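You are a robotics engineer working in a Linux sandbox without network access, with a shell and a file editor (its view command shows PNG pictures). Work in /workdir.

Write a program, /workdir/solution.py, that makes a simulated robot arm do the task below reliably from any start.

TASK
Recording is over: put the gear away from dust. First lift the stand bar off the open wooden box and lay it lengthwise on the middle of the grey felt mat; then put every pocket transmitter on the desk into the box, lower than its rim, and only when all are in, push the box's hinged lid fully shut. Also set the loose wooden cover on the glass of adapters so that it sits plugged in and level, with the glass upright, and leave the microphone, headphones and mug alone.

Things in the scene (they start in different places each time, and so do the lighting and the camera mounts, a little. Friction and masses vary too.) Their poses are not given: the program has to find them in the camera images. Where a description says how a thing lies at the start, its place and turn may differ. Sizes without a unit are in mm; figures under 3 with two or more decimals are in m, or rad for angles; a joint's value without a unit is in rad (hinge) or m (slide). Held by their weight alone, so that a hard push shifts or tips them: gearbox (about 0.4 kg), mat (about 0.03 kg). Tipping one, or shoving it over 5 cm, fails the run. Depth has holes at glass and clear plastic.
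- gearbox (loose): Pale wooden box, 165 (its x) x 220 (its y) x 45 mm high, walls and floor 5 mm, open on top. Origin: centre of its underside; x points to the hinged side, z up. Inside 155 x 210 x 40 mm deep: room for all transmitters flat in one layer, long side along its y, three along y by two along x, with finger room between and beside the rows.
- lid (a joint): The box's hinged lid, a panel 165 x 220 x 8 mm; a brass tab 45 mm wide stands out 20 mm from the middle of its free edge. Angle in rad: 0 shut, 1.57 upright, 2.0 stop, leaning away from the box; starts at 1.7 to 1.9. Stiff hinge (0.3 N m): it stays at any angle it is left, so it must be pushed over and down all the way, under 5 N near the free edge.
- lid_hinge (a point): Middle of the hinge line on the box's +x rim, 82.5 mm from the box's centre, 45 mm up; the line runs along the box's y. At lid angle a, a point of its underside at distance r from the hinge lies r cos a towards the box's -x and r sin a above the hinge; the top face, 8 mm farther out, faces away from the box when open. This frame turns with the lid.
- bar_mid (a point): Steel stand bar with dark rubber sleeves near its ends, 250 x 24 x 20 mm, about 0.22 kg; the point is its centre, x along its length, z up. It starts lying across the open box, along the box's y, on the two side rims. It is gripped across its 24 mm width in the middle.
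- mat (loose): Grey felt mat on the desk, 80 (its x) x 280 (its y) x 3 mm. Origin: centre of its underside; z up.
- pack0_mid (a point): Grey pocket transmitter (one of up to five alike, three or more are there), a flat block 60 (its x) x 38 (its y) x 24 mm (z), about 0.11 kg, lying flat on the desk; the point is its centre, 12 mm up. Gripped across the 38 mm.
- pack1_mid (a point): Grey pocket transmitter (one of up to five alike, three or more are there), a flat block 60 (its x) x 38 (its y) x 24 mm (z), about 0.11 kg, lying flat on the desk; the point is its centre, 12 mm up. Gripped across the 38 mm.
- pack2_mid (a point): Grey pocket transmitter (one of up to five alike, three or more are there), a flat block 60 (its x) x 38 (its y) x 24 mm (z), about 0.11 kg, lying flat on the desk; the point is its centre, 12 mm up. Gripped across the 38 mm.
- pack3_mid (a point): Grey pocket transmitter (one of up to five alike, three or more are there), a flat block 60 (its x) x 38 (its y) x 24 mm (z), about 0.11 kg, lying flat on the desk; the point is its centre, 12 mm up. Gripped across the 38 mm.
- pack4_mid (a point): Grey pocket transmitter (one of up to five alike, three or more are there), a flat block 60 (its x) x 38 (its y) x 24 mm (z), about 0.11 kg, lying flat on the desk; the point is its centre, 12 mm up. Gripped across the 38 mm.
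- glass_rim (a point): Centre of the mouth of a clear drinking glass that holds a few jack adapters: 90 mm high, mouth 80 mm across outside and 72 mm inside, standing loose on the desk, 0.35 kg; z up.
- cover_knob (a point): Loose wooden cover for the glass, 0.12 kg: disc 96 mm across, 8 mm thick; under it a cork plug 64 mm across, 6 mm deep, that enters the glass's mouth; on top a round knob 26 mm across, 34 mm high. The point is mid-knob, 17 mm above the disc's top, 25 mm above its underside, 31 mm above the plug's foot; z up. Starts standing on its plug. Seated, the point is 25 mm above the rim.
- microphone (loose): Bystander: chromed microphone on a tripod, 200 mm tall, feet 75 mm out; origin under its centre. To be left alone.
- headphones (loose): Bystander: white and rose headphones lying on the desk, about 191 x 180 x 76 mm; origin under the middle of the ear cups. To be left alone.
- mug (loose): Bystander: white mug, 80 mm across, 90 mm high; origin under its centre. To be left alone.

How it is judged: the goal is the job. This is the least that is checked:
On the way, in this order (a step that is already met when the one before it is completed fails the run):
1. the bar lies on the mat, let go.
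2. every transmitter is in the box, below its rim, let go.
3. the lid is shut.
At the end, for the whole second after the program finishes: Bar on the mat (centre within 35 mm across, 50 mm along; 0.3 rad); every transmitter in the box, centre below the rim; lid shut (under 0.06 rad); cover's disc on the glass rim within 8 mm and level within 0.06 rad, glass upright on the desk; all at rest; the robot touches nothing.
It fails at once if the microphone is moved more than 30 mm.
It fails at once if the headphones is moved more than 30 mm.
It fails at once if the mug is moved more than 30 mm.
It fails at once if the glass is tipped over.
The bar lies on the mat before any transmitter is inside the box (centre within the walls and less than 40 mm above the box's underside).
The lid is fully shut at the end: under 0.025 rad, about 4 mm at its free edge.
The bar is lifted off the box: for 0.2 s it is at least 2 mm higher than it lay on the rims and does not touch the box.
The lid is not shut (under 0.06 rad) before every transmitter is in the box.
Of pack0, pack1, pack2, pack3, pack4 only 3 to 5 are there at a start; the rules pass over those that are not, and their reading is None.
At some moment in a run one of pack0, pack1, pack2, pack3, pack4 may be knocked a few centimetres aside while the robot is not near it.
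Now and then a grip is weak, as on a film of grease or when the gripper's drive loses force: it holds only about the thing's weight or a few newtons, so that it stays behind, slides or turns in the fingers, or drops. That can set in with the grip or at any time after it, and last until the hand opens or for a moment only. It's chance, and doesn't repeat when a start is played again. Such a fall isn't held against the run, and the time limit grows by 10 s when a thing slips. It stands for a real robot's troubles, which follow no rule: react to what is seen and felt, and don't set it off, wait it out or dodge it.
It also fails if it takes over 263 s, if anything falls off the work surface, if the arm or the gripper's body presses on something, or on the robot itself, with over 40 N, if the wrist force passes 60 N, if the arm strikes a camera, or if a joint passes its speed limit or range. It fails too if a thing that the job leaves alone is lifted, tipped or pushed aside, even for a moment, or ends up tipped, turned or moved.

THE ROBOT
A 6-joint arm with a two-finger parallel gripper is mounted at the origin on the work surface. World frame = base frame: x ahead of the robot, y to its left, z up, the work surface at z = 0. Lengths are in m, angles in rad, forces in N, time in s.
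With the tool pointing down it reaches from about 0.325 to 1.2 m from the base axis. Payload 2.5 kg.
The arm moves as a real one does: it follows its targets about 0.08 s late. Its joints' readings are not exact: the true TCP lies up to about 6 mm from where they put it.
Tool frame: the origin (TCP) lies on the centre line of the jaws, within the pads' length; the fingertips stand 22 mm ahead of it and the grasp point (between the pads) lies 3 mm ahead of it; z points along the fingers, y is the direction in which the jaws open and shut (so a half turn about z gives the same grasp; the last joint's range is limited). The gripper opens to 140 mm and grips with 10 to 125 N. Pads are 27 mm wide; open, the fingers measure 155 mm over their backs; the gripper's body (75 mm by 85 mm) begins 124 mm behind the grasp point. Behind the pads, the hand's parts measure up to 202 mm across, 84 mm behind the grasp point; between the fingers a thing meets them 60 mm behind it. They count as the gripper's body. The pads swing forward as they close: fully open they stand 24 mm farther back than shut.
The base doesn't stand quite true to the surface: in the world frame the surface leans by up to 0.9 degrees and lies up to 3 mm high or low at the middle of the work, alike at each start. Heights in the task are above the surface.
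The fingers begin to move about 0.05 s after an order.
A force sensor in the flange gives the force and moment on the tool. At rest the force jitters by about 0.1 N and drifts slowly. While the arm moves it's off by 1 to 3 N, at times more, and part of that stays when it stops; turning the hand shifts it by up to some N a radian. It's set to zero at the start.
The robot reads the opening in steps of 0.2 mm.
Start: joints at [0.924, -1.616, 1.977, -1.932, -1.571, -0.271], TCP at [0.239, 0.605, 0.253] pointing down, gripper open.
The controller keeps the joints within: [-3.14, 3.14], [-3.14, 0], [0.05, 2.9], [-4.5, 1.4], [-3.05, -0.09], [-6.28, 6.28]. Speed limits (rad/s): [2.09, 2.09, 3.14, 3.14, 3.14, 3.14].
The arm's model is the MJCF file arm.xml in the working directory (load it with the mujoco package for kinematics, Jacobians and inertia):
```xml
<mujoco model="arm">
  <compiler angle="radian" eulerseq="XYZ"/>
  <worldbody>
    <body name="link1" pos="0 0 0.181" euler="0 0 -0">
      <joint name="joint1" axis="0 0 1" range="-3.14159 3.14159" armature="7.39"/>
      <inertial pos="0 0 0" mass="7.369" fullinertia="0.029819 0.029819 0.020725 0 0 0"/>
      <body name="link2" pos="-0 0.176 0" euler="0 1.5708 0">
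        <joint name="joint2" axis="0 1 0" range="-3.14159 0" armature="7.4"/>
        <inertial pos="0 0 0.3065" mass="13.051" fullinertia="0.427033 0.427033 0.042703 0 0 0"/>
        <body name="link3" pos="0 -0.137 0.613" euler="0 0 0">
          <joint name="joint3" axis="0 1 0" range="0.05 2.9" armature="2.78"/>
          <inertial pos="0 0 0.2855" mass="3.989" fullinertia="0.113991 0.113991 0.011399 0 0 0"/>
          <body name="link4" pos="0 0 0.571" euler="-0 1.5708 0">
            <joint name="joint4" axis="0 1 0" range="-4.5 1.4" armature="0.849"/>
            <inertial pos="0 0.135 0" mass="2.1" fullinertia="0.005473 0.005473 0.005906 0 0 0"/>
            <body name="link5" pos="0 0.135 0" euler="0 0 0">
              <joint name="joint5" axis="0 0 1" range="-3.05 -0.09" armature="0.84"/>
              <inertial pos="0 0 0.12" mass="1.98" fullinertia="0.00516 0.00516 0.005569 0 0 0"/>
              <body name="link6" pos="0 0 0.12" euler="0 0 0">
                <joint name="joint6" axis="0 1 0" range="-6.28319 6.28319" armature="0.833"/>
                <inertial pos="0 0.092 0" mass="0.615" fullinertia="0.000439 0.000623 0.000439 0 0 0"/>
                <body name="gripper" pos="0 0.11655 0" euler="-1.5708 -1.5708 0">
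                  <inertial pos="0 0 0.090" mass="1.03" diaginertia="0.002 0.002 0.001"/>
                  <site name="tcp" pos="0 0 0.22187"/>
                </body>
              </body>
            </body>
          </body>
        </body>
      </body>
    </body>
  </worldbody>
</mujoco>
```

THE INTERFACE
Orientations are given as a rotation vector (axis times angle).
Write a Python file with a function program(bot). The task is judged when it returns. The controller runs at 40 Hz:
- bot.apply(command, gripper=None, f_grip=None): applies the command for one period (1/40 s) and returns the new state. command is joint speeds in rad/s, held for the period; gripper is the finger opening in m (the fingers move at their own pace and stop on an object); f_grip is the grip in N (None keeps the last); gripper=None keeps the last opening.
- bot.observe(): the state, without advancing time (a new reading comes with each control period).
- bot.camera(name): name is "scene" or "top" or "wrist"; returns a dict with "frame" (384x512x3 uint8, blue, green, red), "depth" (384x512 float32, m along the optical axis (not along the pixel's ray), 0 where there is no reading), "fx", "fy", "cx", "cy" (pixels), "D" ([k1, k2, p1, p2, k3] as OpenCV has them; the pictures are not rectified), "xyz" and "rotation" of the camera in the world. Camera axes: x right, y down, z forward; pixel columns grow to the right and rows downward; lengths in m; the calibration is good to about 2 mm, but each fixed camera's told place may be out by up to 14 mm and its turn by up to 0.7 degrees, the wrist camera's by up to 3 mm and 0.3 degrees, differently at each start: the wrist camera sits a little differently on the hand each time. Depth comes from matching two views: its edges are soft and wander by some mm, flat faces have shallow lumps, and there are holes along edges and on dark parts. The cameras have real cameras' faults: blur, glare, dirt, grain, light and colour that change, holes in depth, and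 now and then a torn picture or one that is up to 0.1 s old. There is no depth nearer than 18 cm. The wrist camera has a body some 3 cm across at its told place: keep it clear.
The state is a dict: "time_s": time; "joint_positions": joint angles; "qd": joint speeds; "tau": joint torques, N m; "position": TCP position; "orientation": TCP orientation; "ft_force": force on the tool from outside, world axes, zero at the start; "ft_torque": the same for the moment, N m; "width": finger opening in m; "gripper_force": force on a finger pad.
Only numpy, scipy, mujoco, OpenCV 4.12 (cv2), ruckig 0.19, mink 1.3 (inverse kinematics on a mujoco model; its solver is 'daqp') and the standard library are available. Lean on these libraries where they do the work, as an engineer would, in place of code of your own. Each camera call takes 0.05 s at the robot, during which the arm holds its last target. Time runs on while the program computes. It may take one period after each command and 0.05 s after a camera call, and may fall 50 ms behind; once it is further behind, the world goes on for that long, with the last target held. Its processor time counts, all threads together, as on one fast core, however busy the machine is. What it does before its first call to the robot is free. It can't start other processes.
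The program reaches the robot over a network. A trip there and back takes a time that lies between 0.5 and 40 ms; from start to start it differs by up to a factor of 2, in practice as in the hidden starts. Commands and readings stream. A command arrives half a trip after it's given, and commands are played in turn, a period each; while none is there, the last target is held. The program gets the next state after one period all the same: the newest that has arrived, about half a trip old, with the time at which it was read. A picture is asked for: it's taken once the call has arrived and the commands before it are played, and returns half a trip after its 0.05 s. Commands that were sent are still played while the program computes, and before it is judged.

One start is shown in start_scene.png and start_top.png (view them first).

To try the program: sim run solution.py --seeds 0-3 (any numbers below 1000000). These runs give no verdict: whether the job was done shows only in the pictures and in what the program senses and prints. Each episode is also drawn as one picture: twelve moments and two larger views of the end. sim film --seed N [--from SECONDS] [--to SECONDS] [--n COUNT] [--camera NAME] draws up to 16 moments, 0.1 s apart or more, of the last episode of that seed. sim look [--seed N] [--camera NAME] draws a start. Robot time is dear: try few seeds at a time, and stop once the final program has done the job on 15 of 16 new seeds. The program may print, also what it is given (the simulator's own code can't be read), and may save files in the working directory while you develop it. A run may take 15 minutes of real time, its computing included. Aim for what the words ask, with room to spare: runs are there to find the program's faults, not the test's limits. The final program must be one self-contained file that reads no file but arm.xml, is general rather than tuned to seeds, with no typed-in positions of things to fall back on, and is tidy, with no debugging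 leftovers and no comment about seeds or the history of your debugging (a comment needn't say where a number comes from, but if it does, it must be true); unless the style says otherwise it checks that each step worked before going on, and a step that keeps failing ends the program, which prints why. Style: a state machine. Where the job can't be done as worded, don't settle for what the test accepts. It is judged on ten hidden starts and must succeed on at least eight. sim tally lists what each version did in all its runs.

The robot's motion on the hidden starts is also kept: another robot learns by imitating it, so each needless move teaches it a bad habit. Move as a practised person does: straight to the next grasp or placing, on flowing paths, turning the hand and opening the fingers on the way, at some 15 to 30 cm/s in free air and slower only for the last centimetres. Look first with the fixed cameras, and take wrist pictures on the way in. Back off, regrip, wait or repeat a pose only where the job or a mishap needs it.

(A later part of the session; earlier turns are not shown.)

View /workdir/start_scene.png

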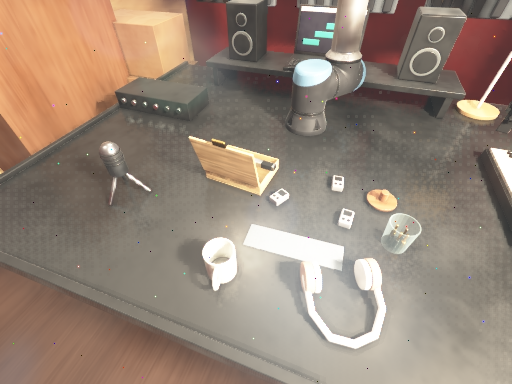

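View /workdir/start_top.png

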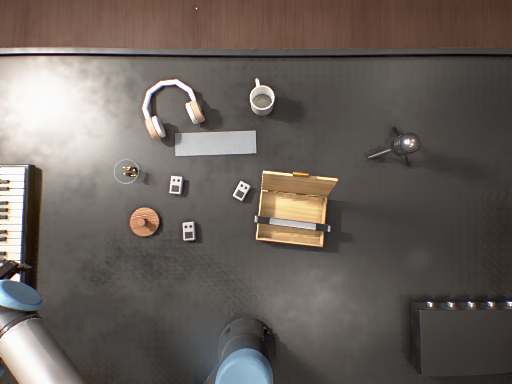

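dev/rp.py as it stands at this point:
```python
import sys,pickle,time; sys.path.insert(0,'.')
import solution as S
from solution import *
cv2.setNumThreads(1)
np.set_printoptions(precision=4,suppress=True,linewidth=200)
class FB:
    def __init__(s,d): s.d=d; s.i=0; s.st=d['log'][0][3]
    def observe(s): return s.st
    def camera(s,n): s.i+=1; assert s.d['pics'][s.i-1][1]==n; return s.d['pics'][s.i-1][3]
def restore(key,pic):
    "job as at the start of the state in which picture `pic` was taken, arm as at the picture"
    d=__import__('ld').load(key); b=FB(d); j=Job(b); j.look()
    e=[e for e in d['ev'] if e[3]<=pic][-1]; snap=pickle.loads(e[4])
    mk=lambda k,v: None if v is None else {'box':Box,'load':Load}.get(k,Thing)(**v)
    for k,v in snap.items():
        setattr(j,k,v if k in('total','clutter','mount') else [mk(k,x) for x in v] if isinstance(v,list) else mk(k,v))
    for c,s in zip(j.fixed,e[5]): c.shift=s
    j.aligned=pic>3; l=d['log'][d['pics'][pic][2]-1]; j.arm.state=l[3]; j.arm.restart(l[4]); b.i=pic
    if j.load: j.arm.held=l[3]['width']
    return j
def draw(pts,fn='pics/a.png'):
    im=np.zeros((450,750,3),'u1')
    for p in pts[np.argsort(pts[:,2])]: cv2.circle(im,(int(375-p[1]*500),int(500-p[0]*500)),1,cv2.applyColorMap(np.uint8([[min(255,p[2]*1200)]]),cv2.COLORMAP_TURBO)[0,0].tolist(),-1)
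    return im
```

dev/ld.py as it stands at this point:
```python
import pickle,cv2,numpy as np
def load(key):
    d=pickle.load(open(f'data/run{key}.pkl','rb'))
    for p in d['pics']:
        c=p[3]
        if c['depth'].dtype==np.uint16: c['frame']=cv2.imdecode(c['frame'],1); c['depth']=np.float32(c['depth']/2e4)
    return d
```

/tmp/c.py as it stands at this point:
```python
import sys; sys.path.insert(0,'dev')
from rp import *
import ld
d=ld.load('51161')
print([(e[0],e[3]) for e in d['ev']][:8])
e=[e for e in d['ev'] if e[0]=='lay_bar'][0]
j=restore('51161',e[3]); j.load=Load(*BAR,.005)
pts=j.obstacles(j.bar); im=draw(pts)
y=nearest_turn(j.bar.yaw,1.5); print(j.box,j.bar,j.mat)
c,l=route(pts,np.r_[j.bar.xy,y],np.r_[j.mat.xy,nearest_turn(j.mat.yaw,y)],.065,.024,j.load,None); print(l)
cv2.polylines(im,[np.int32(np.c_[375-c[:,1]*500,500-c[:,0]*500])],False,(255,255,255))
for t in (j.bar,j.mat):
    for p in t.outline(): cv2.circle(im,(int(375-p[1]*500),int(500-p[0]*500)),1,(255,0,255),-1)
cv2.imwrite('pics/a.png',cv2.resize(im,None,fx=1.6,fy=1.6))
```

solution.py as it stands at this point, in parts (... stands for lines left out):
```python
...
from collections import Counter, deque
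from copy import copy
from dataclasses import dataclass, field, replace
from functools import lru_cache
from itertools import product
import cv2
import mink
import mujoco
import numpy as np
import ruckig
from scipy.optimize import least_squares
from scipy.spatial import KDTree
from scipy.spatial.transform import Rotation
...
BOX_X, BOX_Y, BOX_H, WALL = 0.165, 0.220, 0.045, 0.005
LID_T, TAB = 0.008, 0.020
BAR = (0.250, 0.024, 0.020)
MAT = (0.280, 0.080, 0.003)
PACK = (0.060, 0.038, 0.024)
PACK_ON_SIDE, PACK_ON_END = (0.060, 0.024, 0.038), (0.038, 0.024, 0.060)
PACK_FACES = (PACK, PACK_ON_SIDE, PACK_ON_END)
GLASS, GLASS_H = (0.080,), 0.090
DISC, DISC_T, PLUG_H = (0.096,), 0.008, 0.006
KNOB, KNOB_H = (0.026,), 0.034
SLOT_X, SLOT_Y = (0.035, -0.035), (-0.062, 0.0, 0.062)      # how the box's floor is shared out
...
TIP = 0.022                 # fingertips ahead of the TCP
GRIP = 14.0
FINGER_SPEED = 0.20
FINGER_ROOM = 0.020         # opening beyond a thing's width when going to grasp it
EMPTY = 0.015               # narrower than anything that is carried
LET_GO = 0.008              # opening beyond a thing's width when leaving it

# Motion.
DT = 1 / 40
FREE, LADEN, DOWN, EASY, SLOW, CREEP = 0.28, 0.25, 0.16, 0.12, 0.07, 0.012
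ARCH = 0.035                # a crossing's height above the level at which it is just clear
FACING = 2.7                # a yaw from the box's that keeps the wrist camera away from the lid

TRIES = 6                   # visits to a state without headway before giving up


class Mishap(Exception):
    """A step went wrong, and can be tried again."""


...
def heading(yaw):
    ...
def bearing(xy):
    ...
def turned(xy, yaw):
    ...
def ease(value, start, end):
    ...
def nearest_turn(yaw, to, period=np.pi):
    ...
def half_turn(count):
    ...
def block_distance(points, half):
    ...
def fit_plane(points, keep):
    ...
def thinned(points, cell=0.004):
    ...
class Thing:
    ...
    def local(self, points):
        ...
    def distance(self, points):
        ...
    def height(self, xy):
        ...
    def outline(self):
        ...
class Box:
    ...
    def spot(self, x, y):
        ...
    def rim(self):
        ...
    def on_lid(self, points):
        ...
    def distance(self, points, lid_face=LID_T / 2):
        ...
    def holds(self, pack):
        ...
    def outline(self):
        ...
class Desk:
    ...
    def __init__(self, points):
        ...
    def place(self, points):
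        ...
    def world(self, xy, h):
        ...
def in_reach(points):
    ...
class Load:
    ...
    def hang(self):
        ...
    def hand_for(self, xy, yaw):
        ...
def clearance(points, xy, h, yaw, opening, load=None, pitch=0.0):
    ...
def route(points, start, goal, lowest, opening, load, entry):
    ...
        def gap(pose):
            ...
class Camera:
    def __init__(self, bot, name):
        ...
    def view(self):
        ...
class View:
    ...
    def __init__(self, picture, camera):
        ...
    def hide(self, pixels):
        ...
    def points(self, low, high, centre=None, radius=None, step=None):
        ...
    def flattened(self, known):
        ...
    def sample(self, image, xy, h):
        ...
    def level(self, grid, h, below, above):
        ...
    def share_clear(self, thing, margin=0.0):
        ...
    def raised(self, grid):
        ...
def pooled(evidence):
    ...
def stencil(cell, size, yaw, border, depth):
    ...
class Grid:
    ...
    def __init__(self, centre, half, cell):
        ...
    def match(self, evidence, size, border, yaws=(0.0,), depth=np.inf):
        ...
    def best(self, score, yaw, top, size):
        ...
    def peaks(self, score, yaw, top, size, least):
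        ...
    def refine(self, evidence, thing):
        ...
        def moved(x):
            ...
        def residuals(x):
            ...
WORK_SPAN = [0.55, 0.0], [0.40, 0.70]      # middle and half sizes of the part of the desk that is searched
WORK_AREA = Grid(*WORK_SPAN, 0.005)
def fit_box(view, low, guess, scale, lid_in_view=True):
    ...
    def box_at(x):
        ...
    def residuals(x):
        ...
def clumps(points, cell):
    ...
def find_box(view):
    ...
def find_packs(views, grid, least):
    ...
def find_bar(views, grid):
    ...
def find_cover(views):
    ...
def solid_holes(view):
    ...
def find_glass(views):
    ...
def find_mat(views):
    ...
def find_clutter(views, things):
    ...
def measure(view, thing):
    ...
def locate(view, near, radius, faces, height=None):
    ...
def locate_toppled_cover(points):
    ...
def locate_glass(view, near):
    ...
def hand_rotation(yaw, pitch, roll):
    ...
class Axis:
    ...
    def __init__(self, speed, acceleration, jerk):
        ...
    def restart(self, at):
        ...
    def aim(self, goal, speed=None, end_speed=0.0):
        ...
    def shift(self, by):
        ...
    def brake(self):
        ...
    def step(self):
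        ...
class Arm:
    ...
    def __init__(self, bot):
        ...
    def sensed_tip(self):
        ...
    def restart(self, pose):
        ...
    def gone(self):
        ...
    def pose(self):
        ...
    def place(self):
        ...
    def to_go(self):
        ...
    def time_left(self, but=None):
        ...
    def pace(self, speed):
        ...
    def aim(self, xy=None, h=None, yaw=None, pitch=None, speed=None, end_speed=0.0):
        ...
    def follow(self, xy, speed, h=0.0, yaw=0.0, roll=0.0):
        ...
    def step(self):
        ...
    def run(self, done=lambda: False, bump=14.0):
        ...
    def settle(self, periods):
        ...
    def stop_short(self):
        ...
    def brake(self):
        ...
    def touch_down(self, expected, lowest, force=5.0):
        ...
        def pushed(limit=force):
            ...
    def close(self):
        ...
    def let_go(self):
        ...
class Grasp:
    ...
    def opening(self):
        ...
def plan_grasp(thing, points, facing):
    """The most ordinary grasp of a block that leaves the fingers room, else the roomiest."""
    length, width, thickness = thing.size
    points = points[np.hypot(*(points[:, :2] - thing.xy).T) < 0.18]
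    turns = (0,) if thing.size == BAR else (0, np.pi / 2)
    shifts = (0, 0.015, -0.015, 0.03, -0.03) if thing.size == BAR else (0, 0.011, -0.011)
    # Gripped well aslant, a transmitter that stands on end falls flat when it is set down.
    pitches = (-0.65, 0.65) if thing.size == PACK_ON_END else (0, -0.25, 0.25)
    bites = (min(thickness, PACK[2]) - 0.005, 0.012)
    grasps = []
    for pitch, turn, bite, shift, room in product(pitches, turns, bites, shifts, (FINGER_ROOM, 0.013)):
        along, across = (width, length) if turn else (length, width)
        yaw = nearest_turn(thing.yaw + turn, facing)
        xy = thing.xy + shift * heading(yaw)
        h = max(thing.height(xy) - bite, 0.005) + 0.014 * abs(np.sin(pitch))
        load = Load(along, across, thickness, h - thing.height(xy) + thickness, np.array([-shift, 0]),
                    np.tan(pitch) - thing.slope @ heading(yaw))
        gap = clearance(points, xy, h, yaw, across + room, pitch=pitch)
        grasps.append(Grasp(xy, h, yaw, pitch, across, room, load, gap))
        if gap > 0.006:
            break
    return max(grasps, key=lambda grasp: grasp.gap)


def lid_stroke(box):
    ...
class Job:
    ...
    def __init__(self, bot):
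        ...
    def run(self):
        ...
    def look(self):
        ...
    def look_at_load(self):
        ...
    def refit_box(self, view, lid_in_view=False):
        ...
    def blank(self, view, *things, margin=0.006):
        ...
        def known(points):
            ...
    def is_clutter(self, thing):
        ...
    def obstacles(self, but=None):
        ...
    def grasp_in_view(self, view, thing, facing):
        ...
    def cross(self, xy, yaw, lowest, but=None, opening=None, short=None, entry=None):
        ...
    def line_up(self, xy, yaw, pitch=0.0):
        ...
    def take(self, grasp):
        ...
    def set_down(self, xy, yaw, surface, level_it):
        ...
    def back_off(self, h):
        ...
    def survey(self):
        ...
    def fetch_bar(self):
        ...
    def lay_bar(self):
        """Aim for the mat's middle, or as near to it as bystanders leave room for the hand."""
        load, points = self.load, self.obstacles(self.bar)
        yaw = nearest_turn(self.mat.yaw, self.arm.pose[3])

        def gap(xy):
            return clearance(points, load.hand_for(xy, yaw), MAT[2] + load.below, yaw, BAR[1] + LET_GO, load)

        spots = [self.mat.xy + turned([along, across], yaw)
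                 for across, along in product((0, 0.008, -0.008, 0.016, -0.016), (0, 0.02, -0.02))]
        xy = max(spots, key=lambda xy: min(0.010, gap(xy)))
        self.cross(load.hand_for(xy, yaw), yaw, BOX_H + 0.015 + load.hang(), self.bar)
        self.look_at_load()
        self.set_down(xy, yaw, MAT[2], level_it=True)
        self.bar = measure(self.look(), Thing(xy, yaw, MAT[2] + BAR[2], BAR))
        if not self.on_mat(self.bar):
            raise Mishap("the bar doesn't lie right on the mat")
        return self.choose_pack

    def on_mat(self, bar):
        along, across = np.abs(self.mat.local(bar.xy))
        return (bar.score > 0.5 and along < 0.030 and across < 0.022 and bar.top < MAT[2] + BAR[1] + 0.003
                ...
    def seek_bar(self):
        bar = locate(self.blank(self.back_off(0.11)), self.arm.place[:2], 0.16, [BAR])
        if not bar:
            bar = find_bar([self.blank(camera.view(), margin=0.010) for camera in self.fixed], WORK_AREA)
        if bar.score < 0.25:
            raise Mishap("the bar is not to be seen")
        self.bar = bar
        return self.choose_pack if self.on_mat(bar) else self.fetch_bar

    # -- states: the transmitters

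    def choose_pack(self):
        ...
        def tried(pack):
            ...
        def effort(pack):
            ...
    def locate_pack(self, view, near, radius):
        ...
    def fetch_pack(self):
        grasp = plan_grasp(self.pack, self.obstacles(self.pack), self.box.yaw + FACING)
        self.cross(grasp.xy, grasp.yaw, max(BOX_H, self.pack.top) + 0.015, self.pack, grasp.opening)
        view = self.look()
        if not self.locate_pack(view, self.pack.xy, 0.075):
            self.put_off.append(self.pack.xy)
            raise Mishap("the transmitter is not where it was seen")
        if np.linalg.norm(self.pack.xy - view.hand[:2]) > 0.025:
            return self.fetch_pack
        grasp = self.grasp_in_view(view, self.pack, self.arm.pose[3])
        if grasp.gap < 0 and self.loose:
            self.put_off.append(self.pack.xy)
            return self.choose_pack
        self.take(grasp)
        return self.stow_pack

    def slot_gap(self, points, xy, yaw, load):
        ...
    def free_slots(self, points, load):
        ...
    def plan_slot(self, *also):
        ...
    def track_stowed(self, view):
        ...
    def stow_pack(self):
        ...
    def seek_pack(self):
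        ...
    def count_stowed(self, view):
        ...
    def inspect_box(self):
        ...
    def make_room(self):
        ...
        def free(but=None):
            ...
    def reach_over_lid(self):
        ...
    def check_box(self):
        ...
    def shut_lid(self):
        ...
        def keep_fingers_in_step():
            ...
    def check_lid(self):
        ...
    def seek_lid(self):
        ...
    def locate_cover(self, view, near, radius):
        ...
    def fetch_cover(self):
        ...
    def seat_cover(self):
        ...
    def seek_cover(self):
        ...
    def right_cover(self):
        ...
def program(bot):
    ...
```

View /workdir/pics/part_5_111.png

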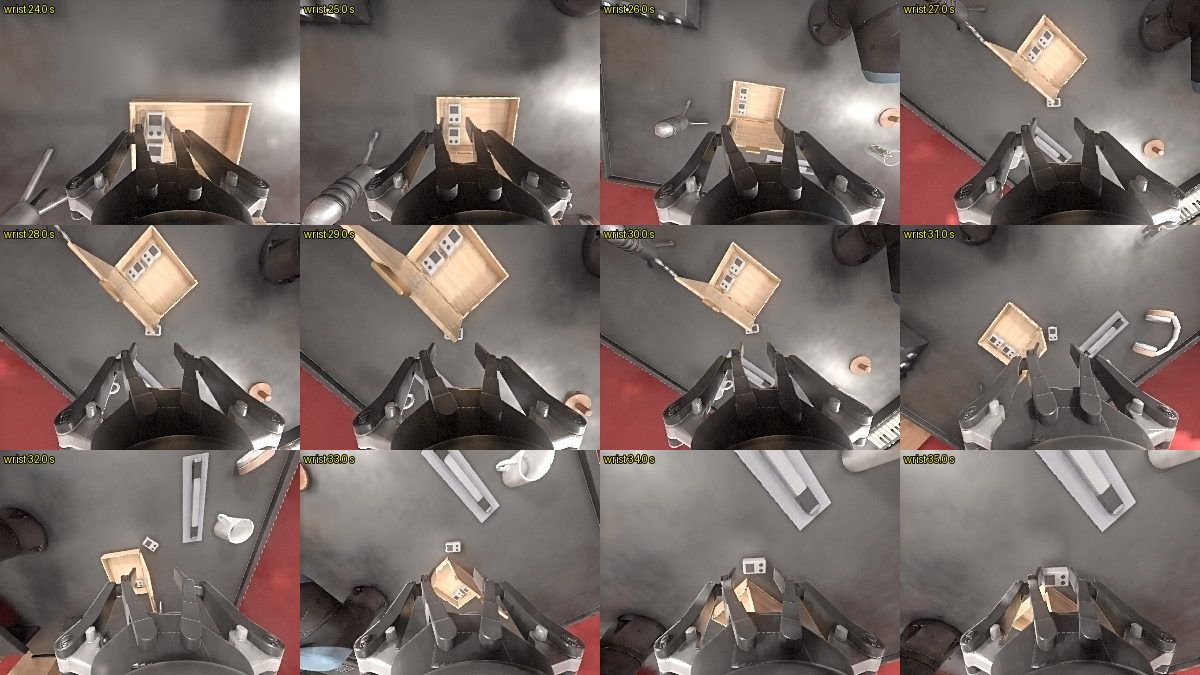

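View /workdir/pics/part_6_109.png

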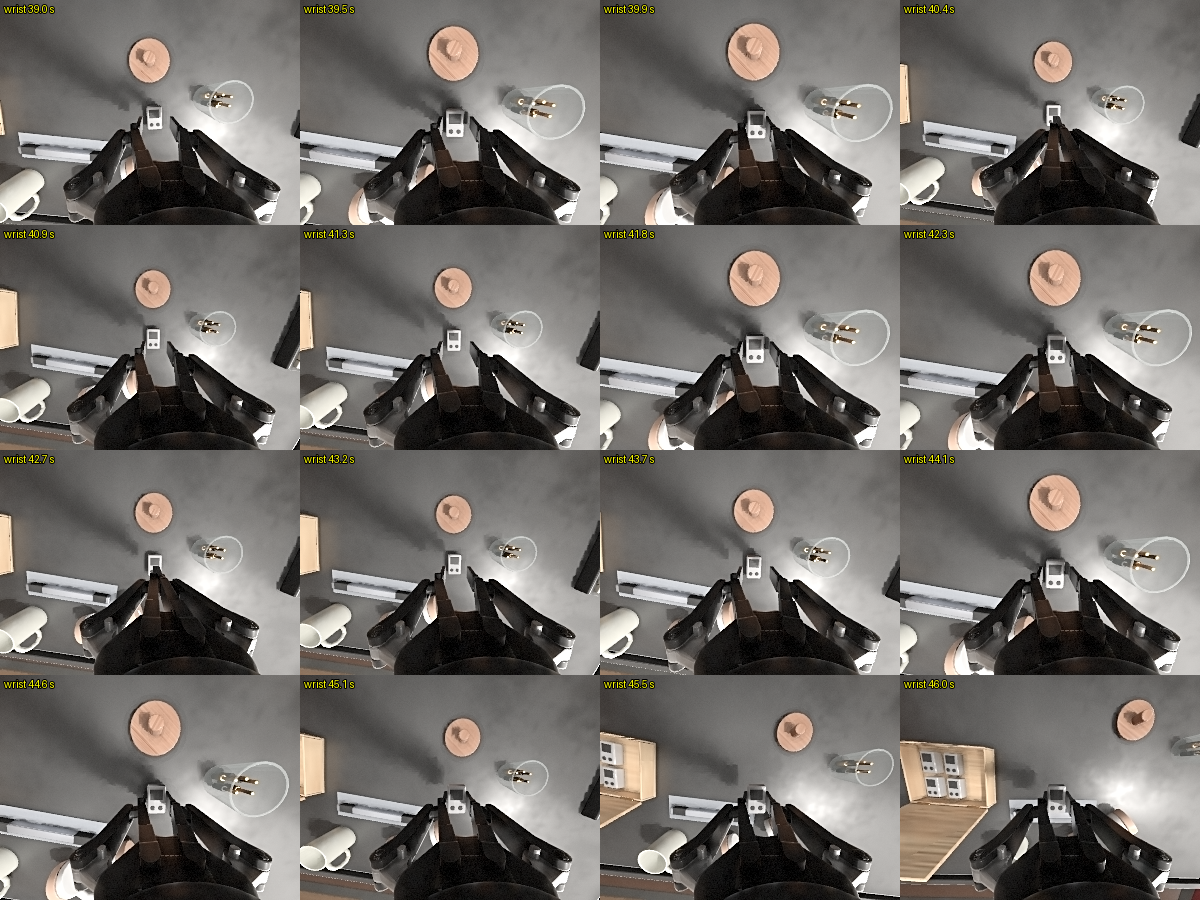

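```bash
cd /workdir && sed 's/start101/start111/; s/else 6/else 1/' dev/cap101.py > dev/cap111.py && sim run dev/cap111.py --seeds 111 | head -1
cat > /tmp/g.py <<'EOF'
import sys,glob; sys.path.insert(0,'dev')
from rp import *
class B:
    def __init__(s,d): s.d=d
    def camera(s,n): return s.d[n][0]
    def observe(s): return s.d['state']
j=Job(B(pickle.load(open('data/start111.pkl','rb')))); j.survey(); j.bar=replace(j.bar,xy=j.mat.xy,yaw=j.mat.yaw,top=.023)
print(j.box)
for p in j.loose:
    print(j.box.rim().local(p.xy),p.yaw-j.box.yaw)
    for f in np.arange(4)*np.pi/2+FACING: g=plan_grasp(p,j.obstacles(p),f); print('  ',g)
p=max(j.loose,key=lambda p:j.box.rim().local(p.xy)[0]-j.box.rim().local(p.xy)[1])
pts=j.obstacles(p)
for k in range(4):
    print(k,[round(1e3*clearance(pts,p.xy,.007,p.yaw+k*np.pi/2,(.08 if k%2 else .058),pitch=q)) for q in(-.5,-.35,-.25,0,.25,.35,.5)])
cv2.imwrite('pics/a.png',cv2.resize(draw(j.obstacles()),None,fx=1.6,fy=1.6))
EOF
python /tmp/g.py
```

View /workdir/pics/a.png

```text
seed 111: ran (1.47 s)
Box(xy=array([ 0.394 , -0.2429]), yaw=np.float64(0.049169075942945256), lid=np.float64(1.779774679215284))
[0.1679 0.3401] -0.049169075942945256
   Grasp(xy=array([0.545, 0.105]), h=np.float64(0.005000000000000001), yaw=np.float64(3.141592653589793), pitch=0, span=0.038, room=0.02, load=Load(length=0.06, width=0.038, thickness=0.024, below=np.float64(0.005000000000000001), offset=array([0, 0]), tilt=np.float64(0.0)), gap=np.float64(0.0742428447730823))
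   Grasp(xy=array([0.545, 0.105]), h=np.float64(0.005000000000000001), yaw=np.float64(3.141592653589793), pitch=0, span=0.038, room=0.02, load=Load(length=0.06, width=0.038, thickness=0.024, below=np.float64(0.005000000000000001), offset=array([0, 0]), tilt=np.float64(0.0)), gap=np.float64(0.0742428447730823))
   Grasp(xy=array([0.545, 0.105]), h=np.float64(0.005000000000000001), yaw=np.float64(6.283185307179586), pitch=0, span=0.038, room=0.02, load=Load(length=0.06, width=0.038, thickness=0.024, below=np.float64(0.005000000000000001), offset=array([0, 0]), tilt=np.float64(0.0)), gap=np.float64(0.0742428447730823))
   Grasp(xy=array([0.545, 0.105]), h=np.float64(0.005000000000000001), yaw=np.float64(6.283185307179586), pitch=0, span=0.038, room=0.02, load=Load(length=0.06, width=0.038, thickness=0.024, below=np.float64(0.005000000000000001), offset=array([0, 0]), tilt=np.float64(0.0)), gap=np.float64(0.0742428447730823))
[0.0537 0.2556] -0.049169075942945256
   Grasp(xy=array([0.435, 0.015]), h=np.float64(0.005000000000000001), yaw=np.float64(3.141592653589793), pitch=0, span=0.038, room=0.02, load=Load(length=0.06, width=0.038, thickness=0.024, below=np.float64(0.005000000000000001), offset=array([0, 0]), tilt=np.float64(0.0)), gap=np.float64(0.0742428447730823))
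   Grasp(xy=array([0.435, 0.015]), h=np.float64(0.005000000000000001), yaw=np.float64(3.141592653589793), pitch=0, span=0.038, room=0.02, load=Load(length=0.06, width=0.038, thickness=0.024, below=np.float64(0.005000000000000001), offset=array([0, 0]), tilt=np.float64(0.0)), gap=np.float64(0.0742428447730823))
   Grasp(xy=array([0.435, 0.015]), h=np.float64(0.005000000000000001), yaw=np.float64(6.283185307179586), pitch=0, span=0.038, room=0.02, load=Load(length=0.06, width=0.038, thickness=0.024, below=np.float64(0.005000000000000001), offset=array([0, 0]), tilt=np.float64(0.0)), gap=np.float64(0.07413334589275664))
   Grasp(xy=array([0.435, 0.015]), h=np.float64(0.005000000000000001), yaw=np.float64(6.283185307179586), pitch=0, span=0.038, room=0.02, load=Load(length=0.06, width=0.038, thickness=0.024, below=np.float64(0.005000000000000001), offset=array([0, 0]), tilt=np.float64(0.0)), gap=np.float64(0.07413334589275664))
[0.1374 0.1263] 2.3070254142493996
   Grasp(xy=array([ 0.5328, -0.1022]), h=np.float64(0.008463655429563323), yaw=np.float64(3.9269908169872414), pitch=0.25, span=0.06, room=0.02, load=Load(length=0.038, width=0.06, thickness=0.024, below=np.float64(0.008463655429563323), offset=array([0.011, 0.   ]), tilt=np.float64(0.25534192122103627)), gap=np.float64(-0.004715448275327508))
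   Grasp(xy=array([ 0.5328, -0.1022]), h=np.float64(0.008463655429563323), yaw=np.float64(3.9269908169872414), pitch=0.25, span=0.06, room=0.02, load=Load(length=0.038, width=0.06, thickness=0.024, below=np.float64(0.008463655429563323), offset=array([0.011, 0.   ]), tilt=np.float64(0.25534192122103627)), gap=np.float64(-0.004715448275327508))
   Grasp(xy=array([ 0.525, -0.11 ]), h=np.float64(0.008463655429563323), yaw=np.float64(7.068583470577034), pitch=-0.25, span=0.06, room=0.02, load=Load(length=0.038, width=0.06, thickness=0.024, below=np.float64(0.008463655429563323), offset=array([0, 0]), tilt=np.float64(-0.25534192122103627)), gap=np.float64(0.009216167480465196))
   Grasp(xy=array([ 0.525, -0.11 ]), h=np.float64(0.008463655429563323), yaw=np.float64(7.068583470577034), pitch=-0.25, span=0.06, room=0.02, load=Load(length=0.038, width=0.06, thickness=0.024, below=np.float64(0.008463655429563323), offset=array([0, 0]), tilt=np.float64(-0.25534192122103627)), gap=np.float64(0.009216167480465196))
0 [-13, -13, -21, -45, -40, -30, -14]
1 [-39, -53, -53, -67, -16, 6, 9]
2 [-14, -20, -24, -45, -41, -19, -13]
3 [9, 9, 9, -27, -65, -54, -39]
```

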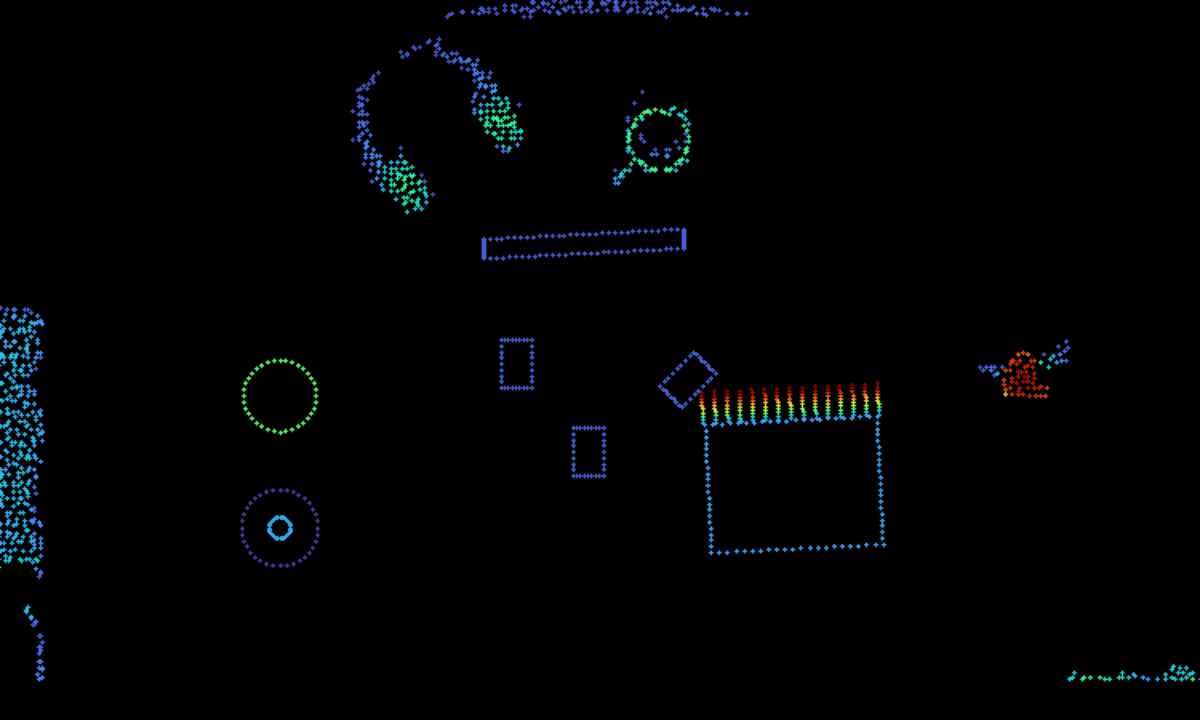

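```bash
cd /workdir && cat > /tmp/e.py <<'EOF'
exec(open('dev/ed.py').read())
rep('''    turns = (0,) if thing.size == BAR else (0, np.pi / 2)
    shifts = (0, 0.015, -0.015, 0.03, -0.03) if thing.size == BAR else (0, 0.011, -0.011)
''','''    ways, shifts = [(nearest_turn(thing.yaw, facing), length, width)], (0, 0.015, -0.015, 0.03, -0.03)
    if thing.size != BAR:
        # A transmitter can also be gripped by its ends, and with the wrist camera on the other side.
        ways, shifts = ways + [(nearest_turn(thing.yaw + np.pi / 2, facing), width, length)], (0, 0.011, -0.011)
        ways += [(nearest_turn(yaw + np.pi, MID_YAW, 2 * np.pi), along, across) for yaw, along, across in ways]
''')
rep("else (0, -0.25, 0.25)","else (0, -0.25, 0.25, -0.45, 0.45)")
rep('''    for pitch, turn, bite, shift, room in product(pitches, turns, bites, shifts, (FINGER_ROOM, 0.013)):
        along, across = (width, length) if turn else (length, width)
        yaw = nearest_turn(thing.yaw + turn, facing)
''','''    for pitch, (yaw, along, across), bite, shift, room in product(pitches, ways, bites, shifts, (FINGER_ROOM, 0.013)):
''')
rep('''keeps the wrist camera away from the lid
''','''keeps the wrist camera away from the lid
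MID_YAW = 2.0               # yaws within half a turn of this are well inside the last joint's range
''')
rep('''        grasp = plan_grasp(self.pack, self.obstacles(self.pack), self.box.yaw + FACING)
        self.cross(grasp.xy, grasp.yaw, max(BOX_H, self.pack.top) + 0.015, self.pack, grasp.opening)
        view = self.look()
''','''        def reach(grasp):
            self.cross(grasp.xy, grasp.yaw, max(BOX_H, self.pack.top) + 0.015, self.pack, grasp.opening)

        reach(plan_grasp(self.pack, self.obstacles(self.pack), self.box.yaw + FACING))
        view = self.look()
''')
rep('''            return self.choose_pack
        self.take(grasp)
''','''            return self.choose_pack
        if grasp.gap >= 0 and abs(grasp.yaw - self.arm.pose[3]) > 1.0:
            reach(grasp)
        self.take(grasp)
''')
save()
EOF
python /tmp/e.py; python /tmp/g.py | tail -9 | cut -c1-140
cat >> /tmp/g.py <<'EOF'
import ld
d=ld.load('51161'); L=d['log']; print('q6-q1+yaw',[round(l[3]['joint_positions'][5]-l[3]['joint_positions'][0]+l[4][3],2) for l in L[::400]], min(l[3]['joint_positions'][0] for l in L))
j.loose=[]
for lid in(1.7,1.9):
  j.box.lid=lid; pts=j.obstacles(); print('lid',lid,'(rows x, cols y): graspable yaws of 8')
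  for x in(0.04,.08,.12,.14,.16,.19):
    row=[]
    for y in(.06,.09,.12,.14,.16,.18):
        ps=[Thing(j.box.spot(x,y),a,.024,PACK) for a in half_turn(8)]
        ps=[p for p in ps if j.box.rim().distance(p.outline()).min()>.008]
        row.append('%d/%d'%(sum(plan_grasp(p,pts,j.box.yaw+FACING).gap>0.002 for p in ps),len(ps)))
    print(x,row)
EOF
python /tmp/g.py | tail -15
```

```text
[0.1374 0.1263] 2.3070254142493996
   Grasp(xy=array([ 0.525, -0.11 ]), h=np.float64(0.008463655429563323), yaw=np.float64(0.7853981633974492), pitch=-0.25, span=0.06, room=0.
   Grasp(xy=array([ 0.525, -0.11 ]), h=np.float64(0.008463655429563323), yaw=np.float64(0.7853981633974492), pitch=-0.25, span=0.06, room=0.
   Grasp(xy=array([ 0.525, -0.11 ]), h=np.float64(0.008463655429563323), yaw=np.float64(7.068583470577034), pitch=-0.25, span=0.06, room=0.0
   Grasp(xy=array([ 0.525, -0.11 ]), h=np.float64(0.008463655429563323), yaw=np.float64(7.068583470577034), pitch=-0.25, span=0.06, room=0.0
0 [-13, -13, -21, -45, -40, -30, -14]
1 [-39, -53, -53, -67, -16, 6, 9]
2 [-14, -20, -24, -45, -41, -19, -13]
3 [9, 9, 9, -27, -65, -54, -39]
q6-q1+yaw [np.float64(0.0), np.float64(0.0), np.float64(-0.01), np.float64(-0.1), np.float64(0.0), np.float64(0.11), np.float64(-0.16)] -0.9711336161229192
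lid 1.7 (rows x, cols y): graspable yaws of 8
0.04 ['0/0', '0/0', '0/0', '1/1', '8/8', '8/8']
0.08 ['0/0', '0/0', '0/0', '2/2', '8/8', '8/8']
0.12 ['2/4', '3/4', '8/8', '8/8', '8/8', '8/8']
0.14 ['8/8', '8/8', '8/8', '8/8', '8/8', '8/8']
0.16 ['8/8', '8/8', '8/8', '8/8', '8/8', '8/8']
0.19 ['8/8', '8/8', '8/8', '8/8', '8/8', '8/8']
lid 1.9 (rows x, cols y): graspable yaws of 8
0.04 ['0/0', '0/0', '0/0', '1/1', '8/8', '8/8']
0.08 ['0/0', '0/0', '0/0', '2/2', '8/8', '8/8']
0.12 ['0/4', '0/4', '2/8', '8/8', '8/8', '8/8']
0.14 ['0/8', '0/8', '6/8', '8/8', '8/8', '8/8']
0.16 ['4/8', '4/8', '8/8', '8/8', '8/8', '8/8']
0.19 ['8/8', '8/8', '8/8', '8/8', '8/8', '8/8']
```

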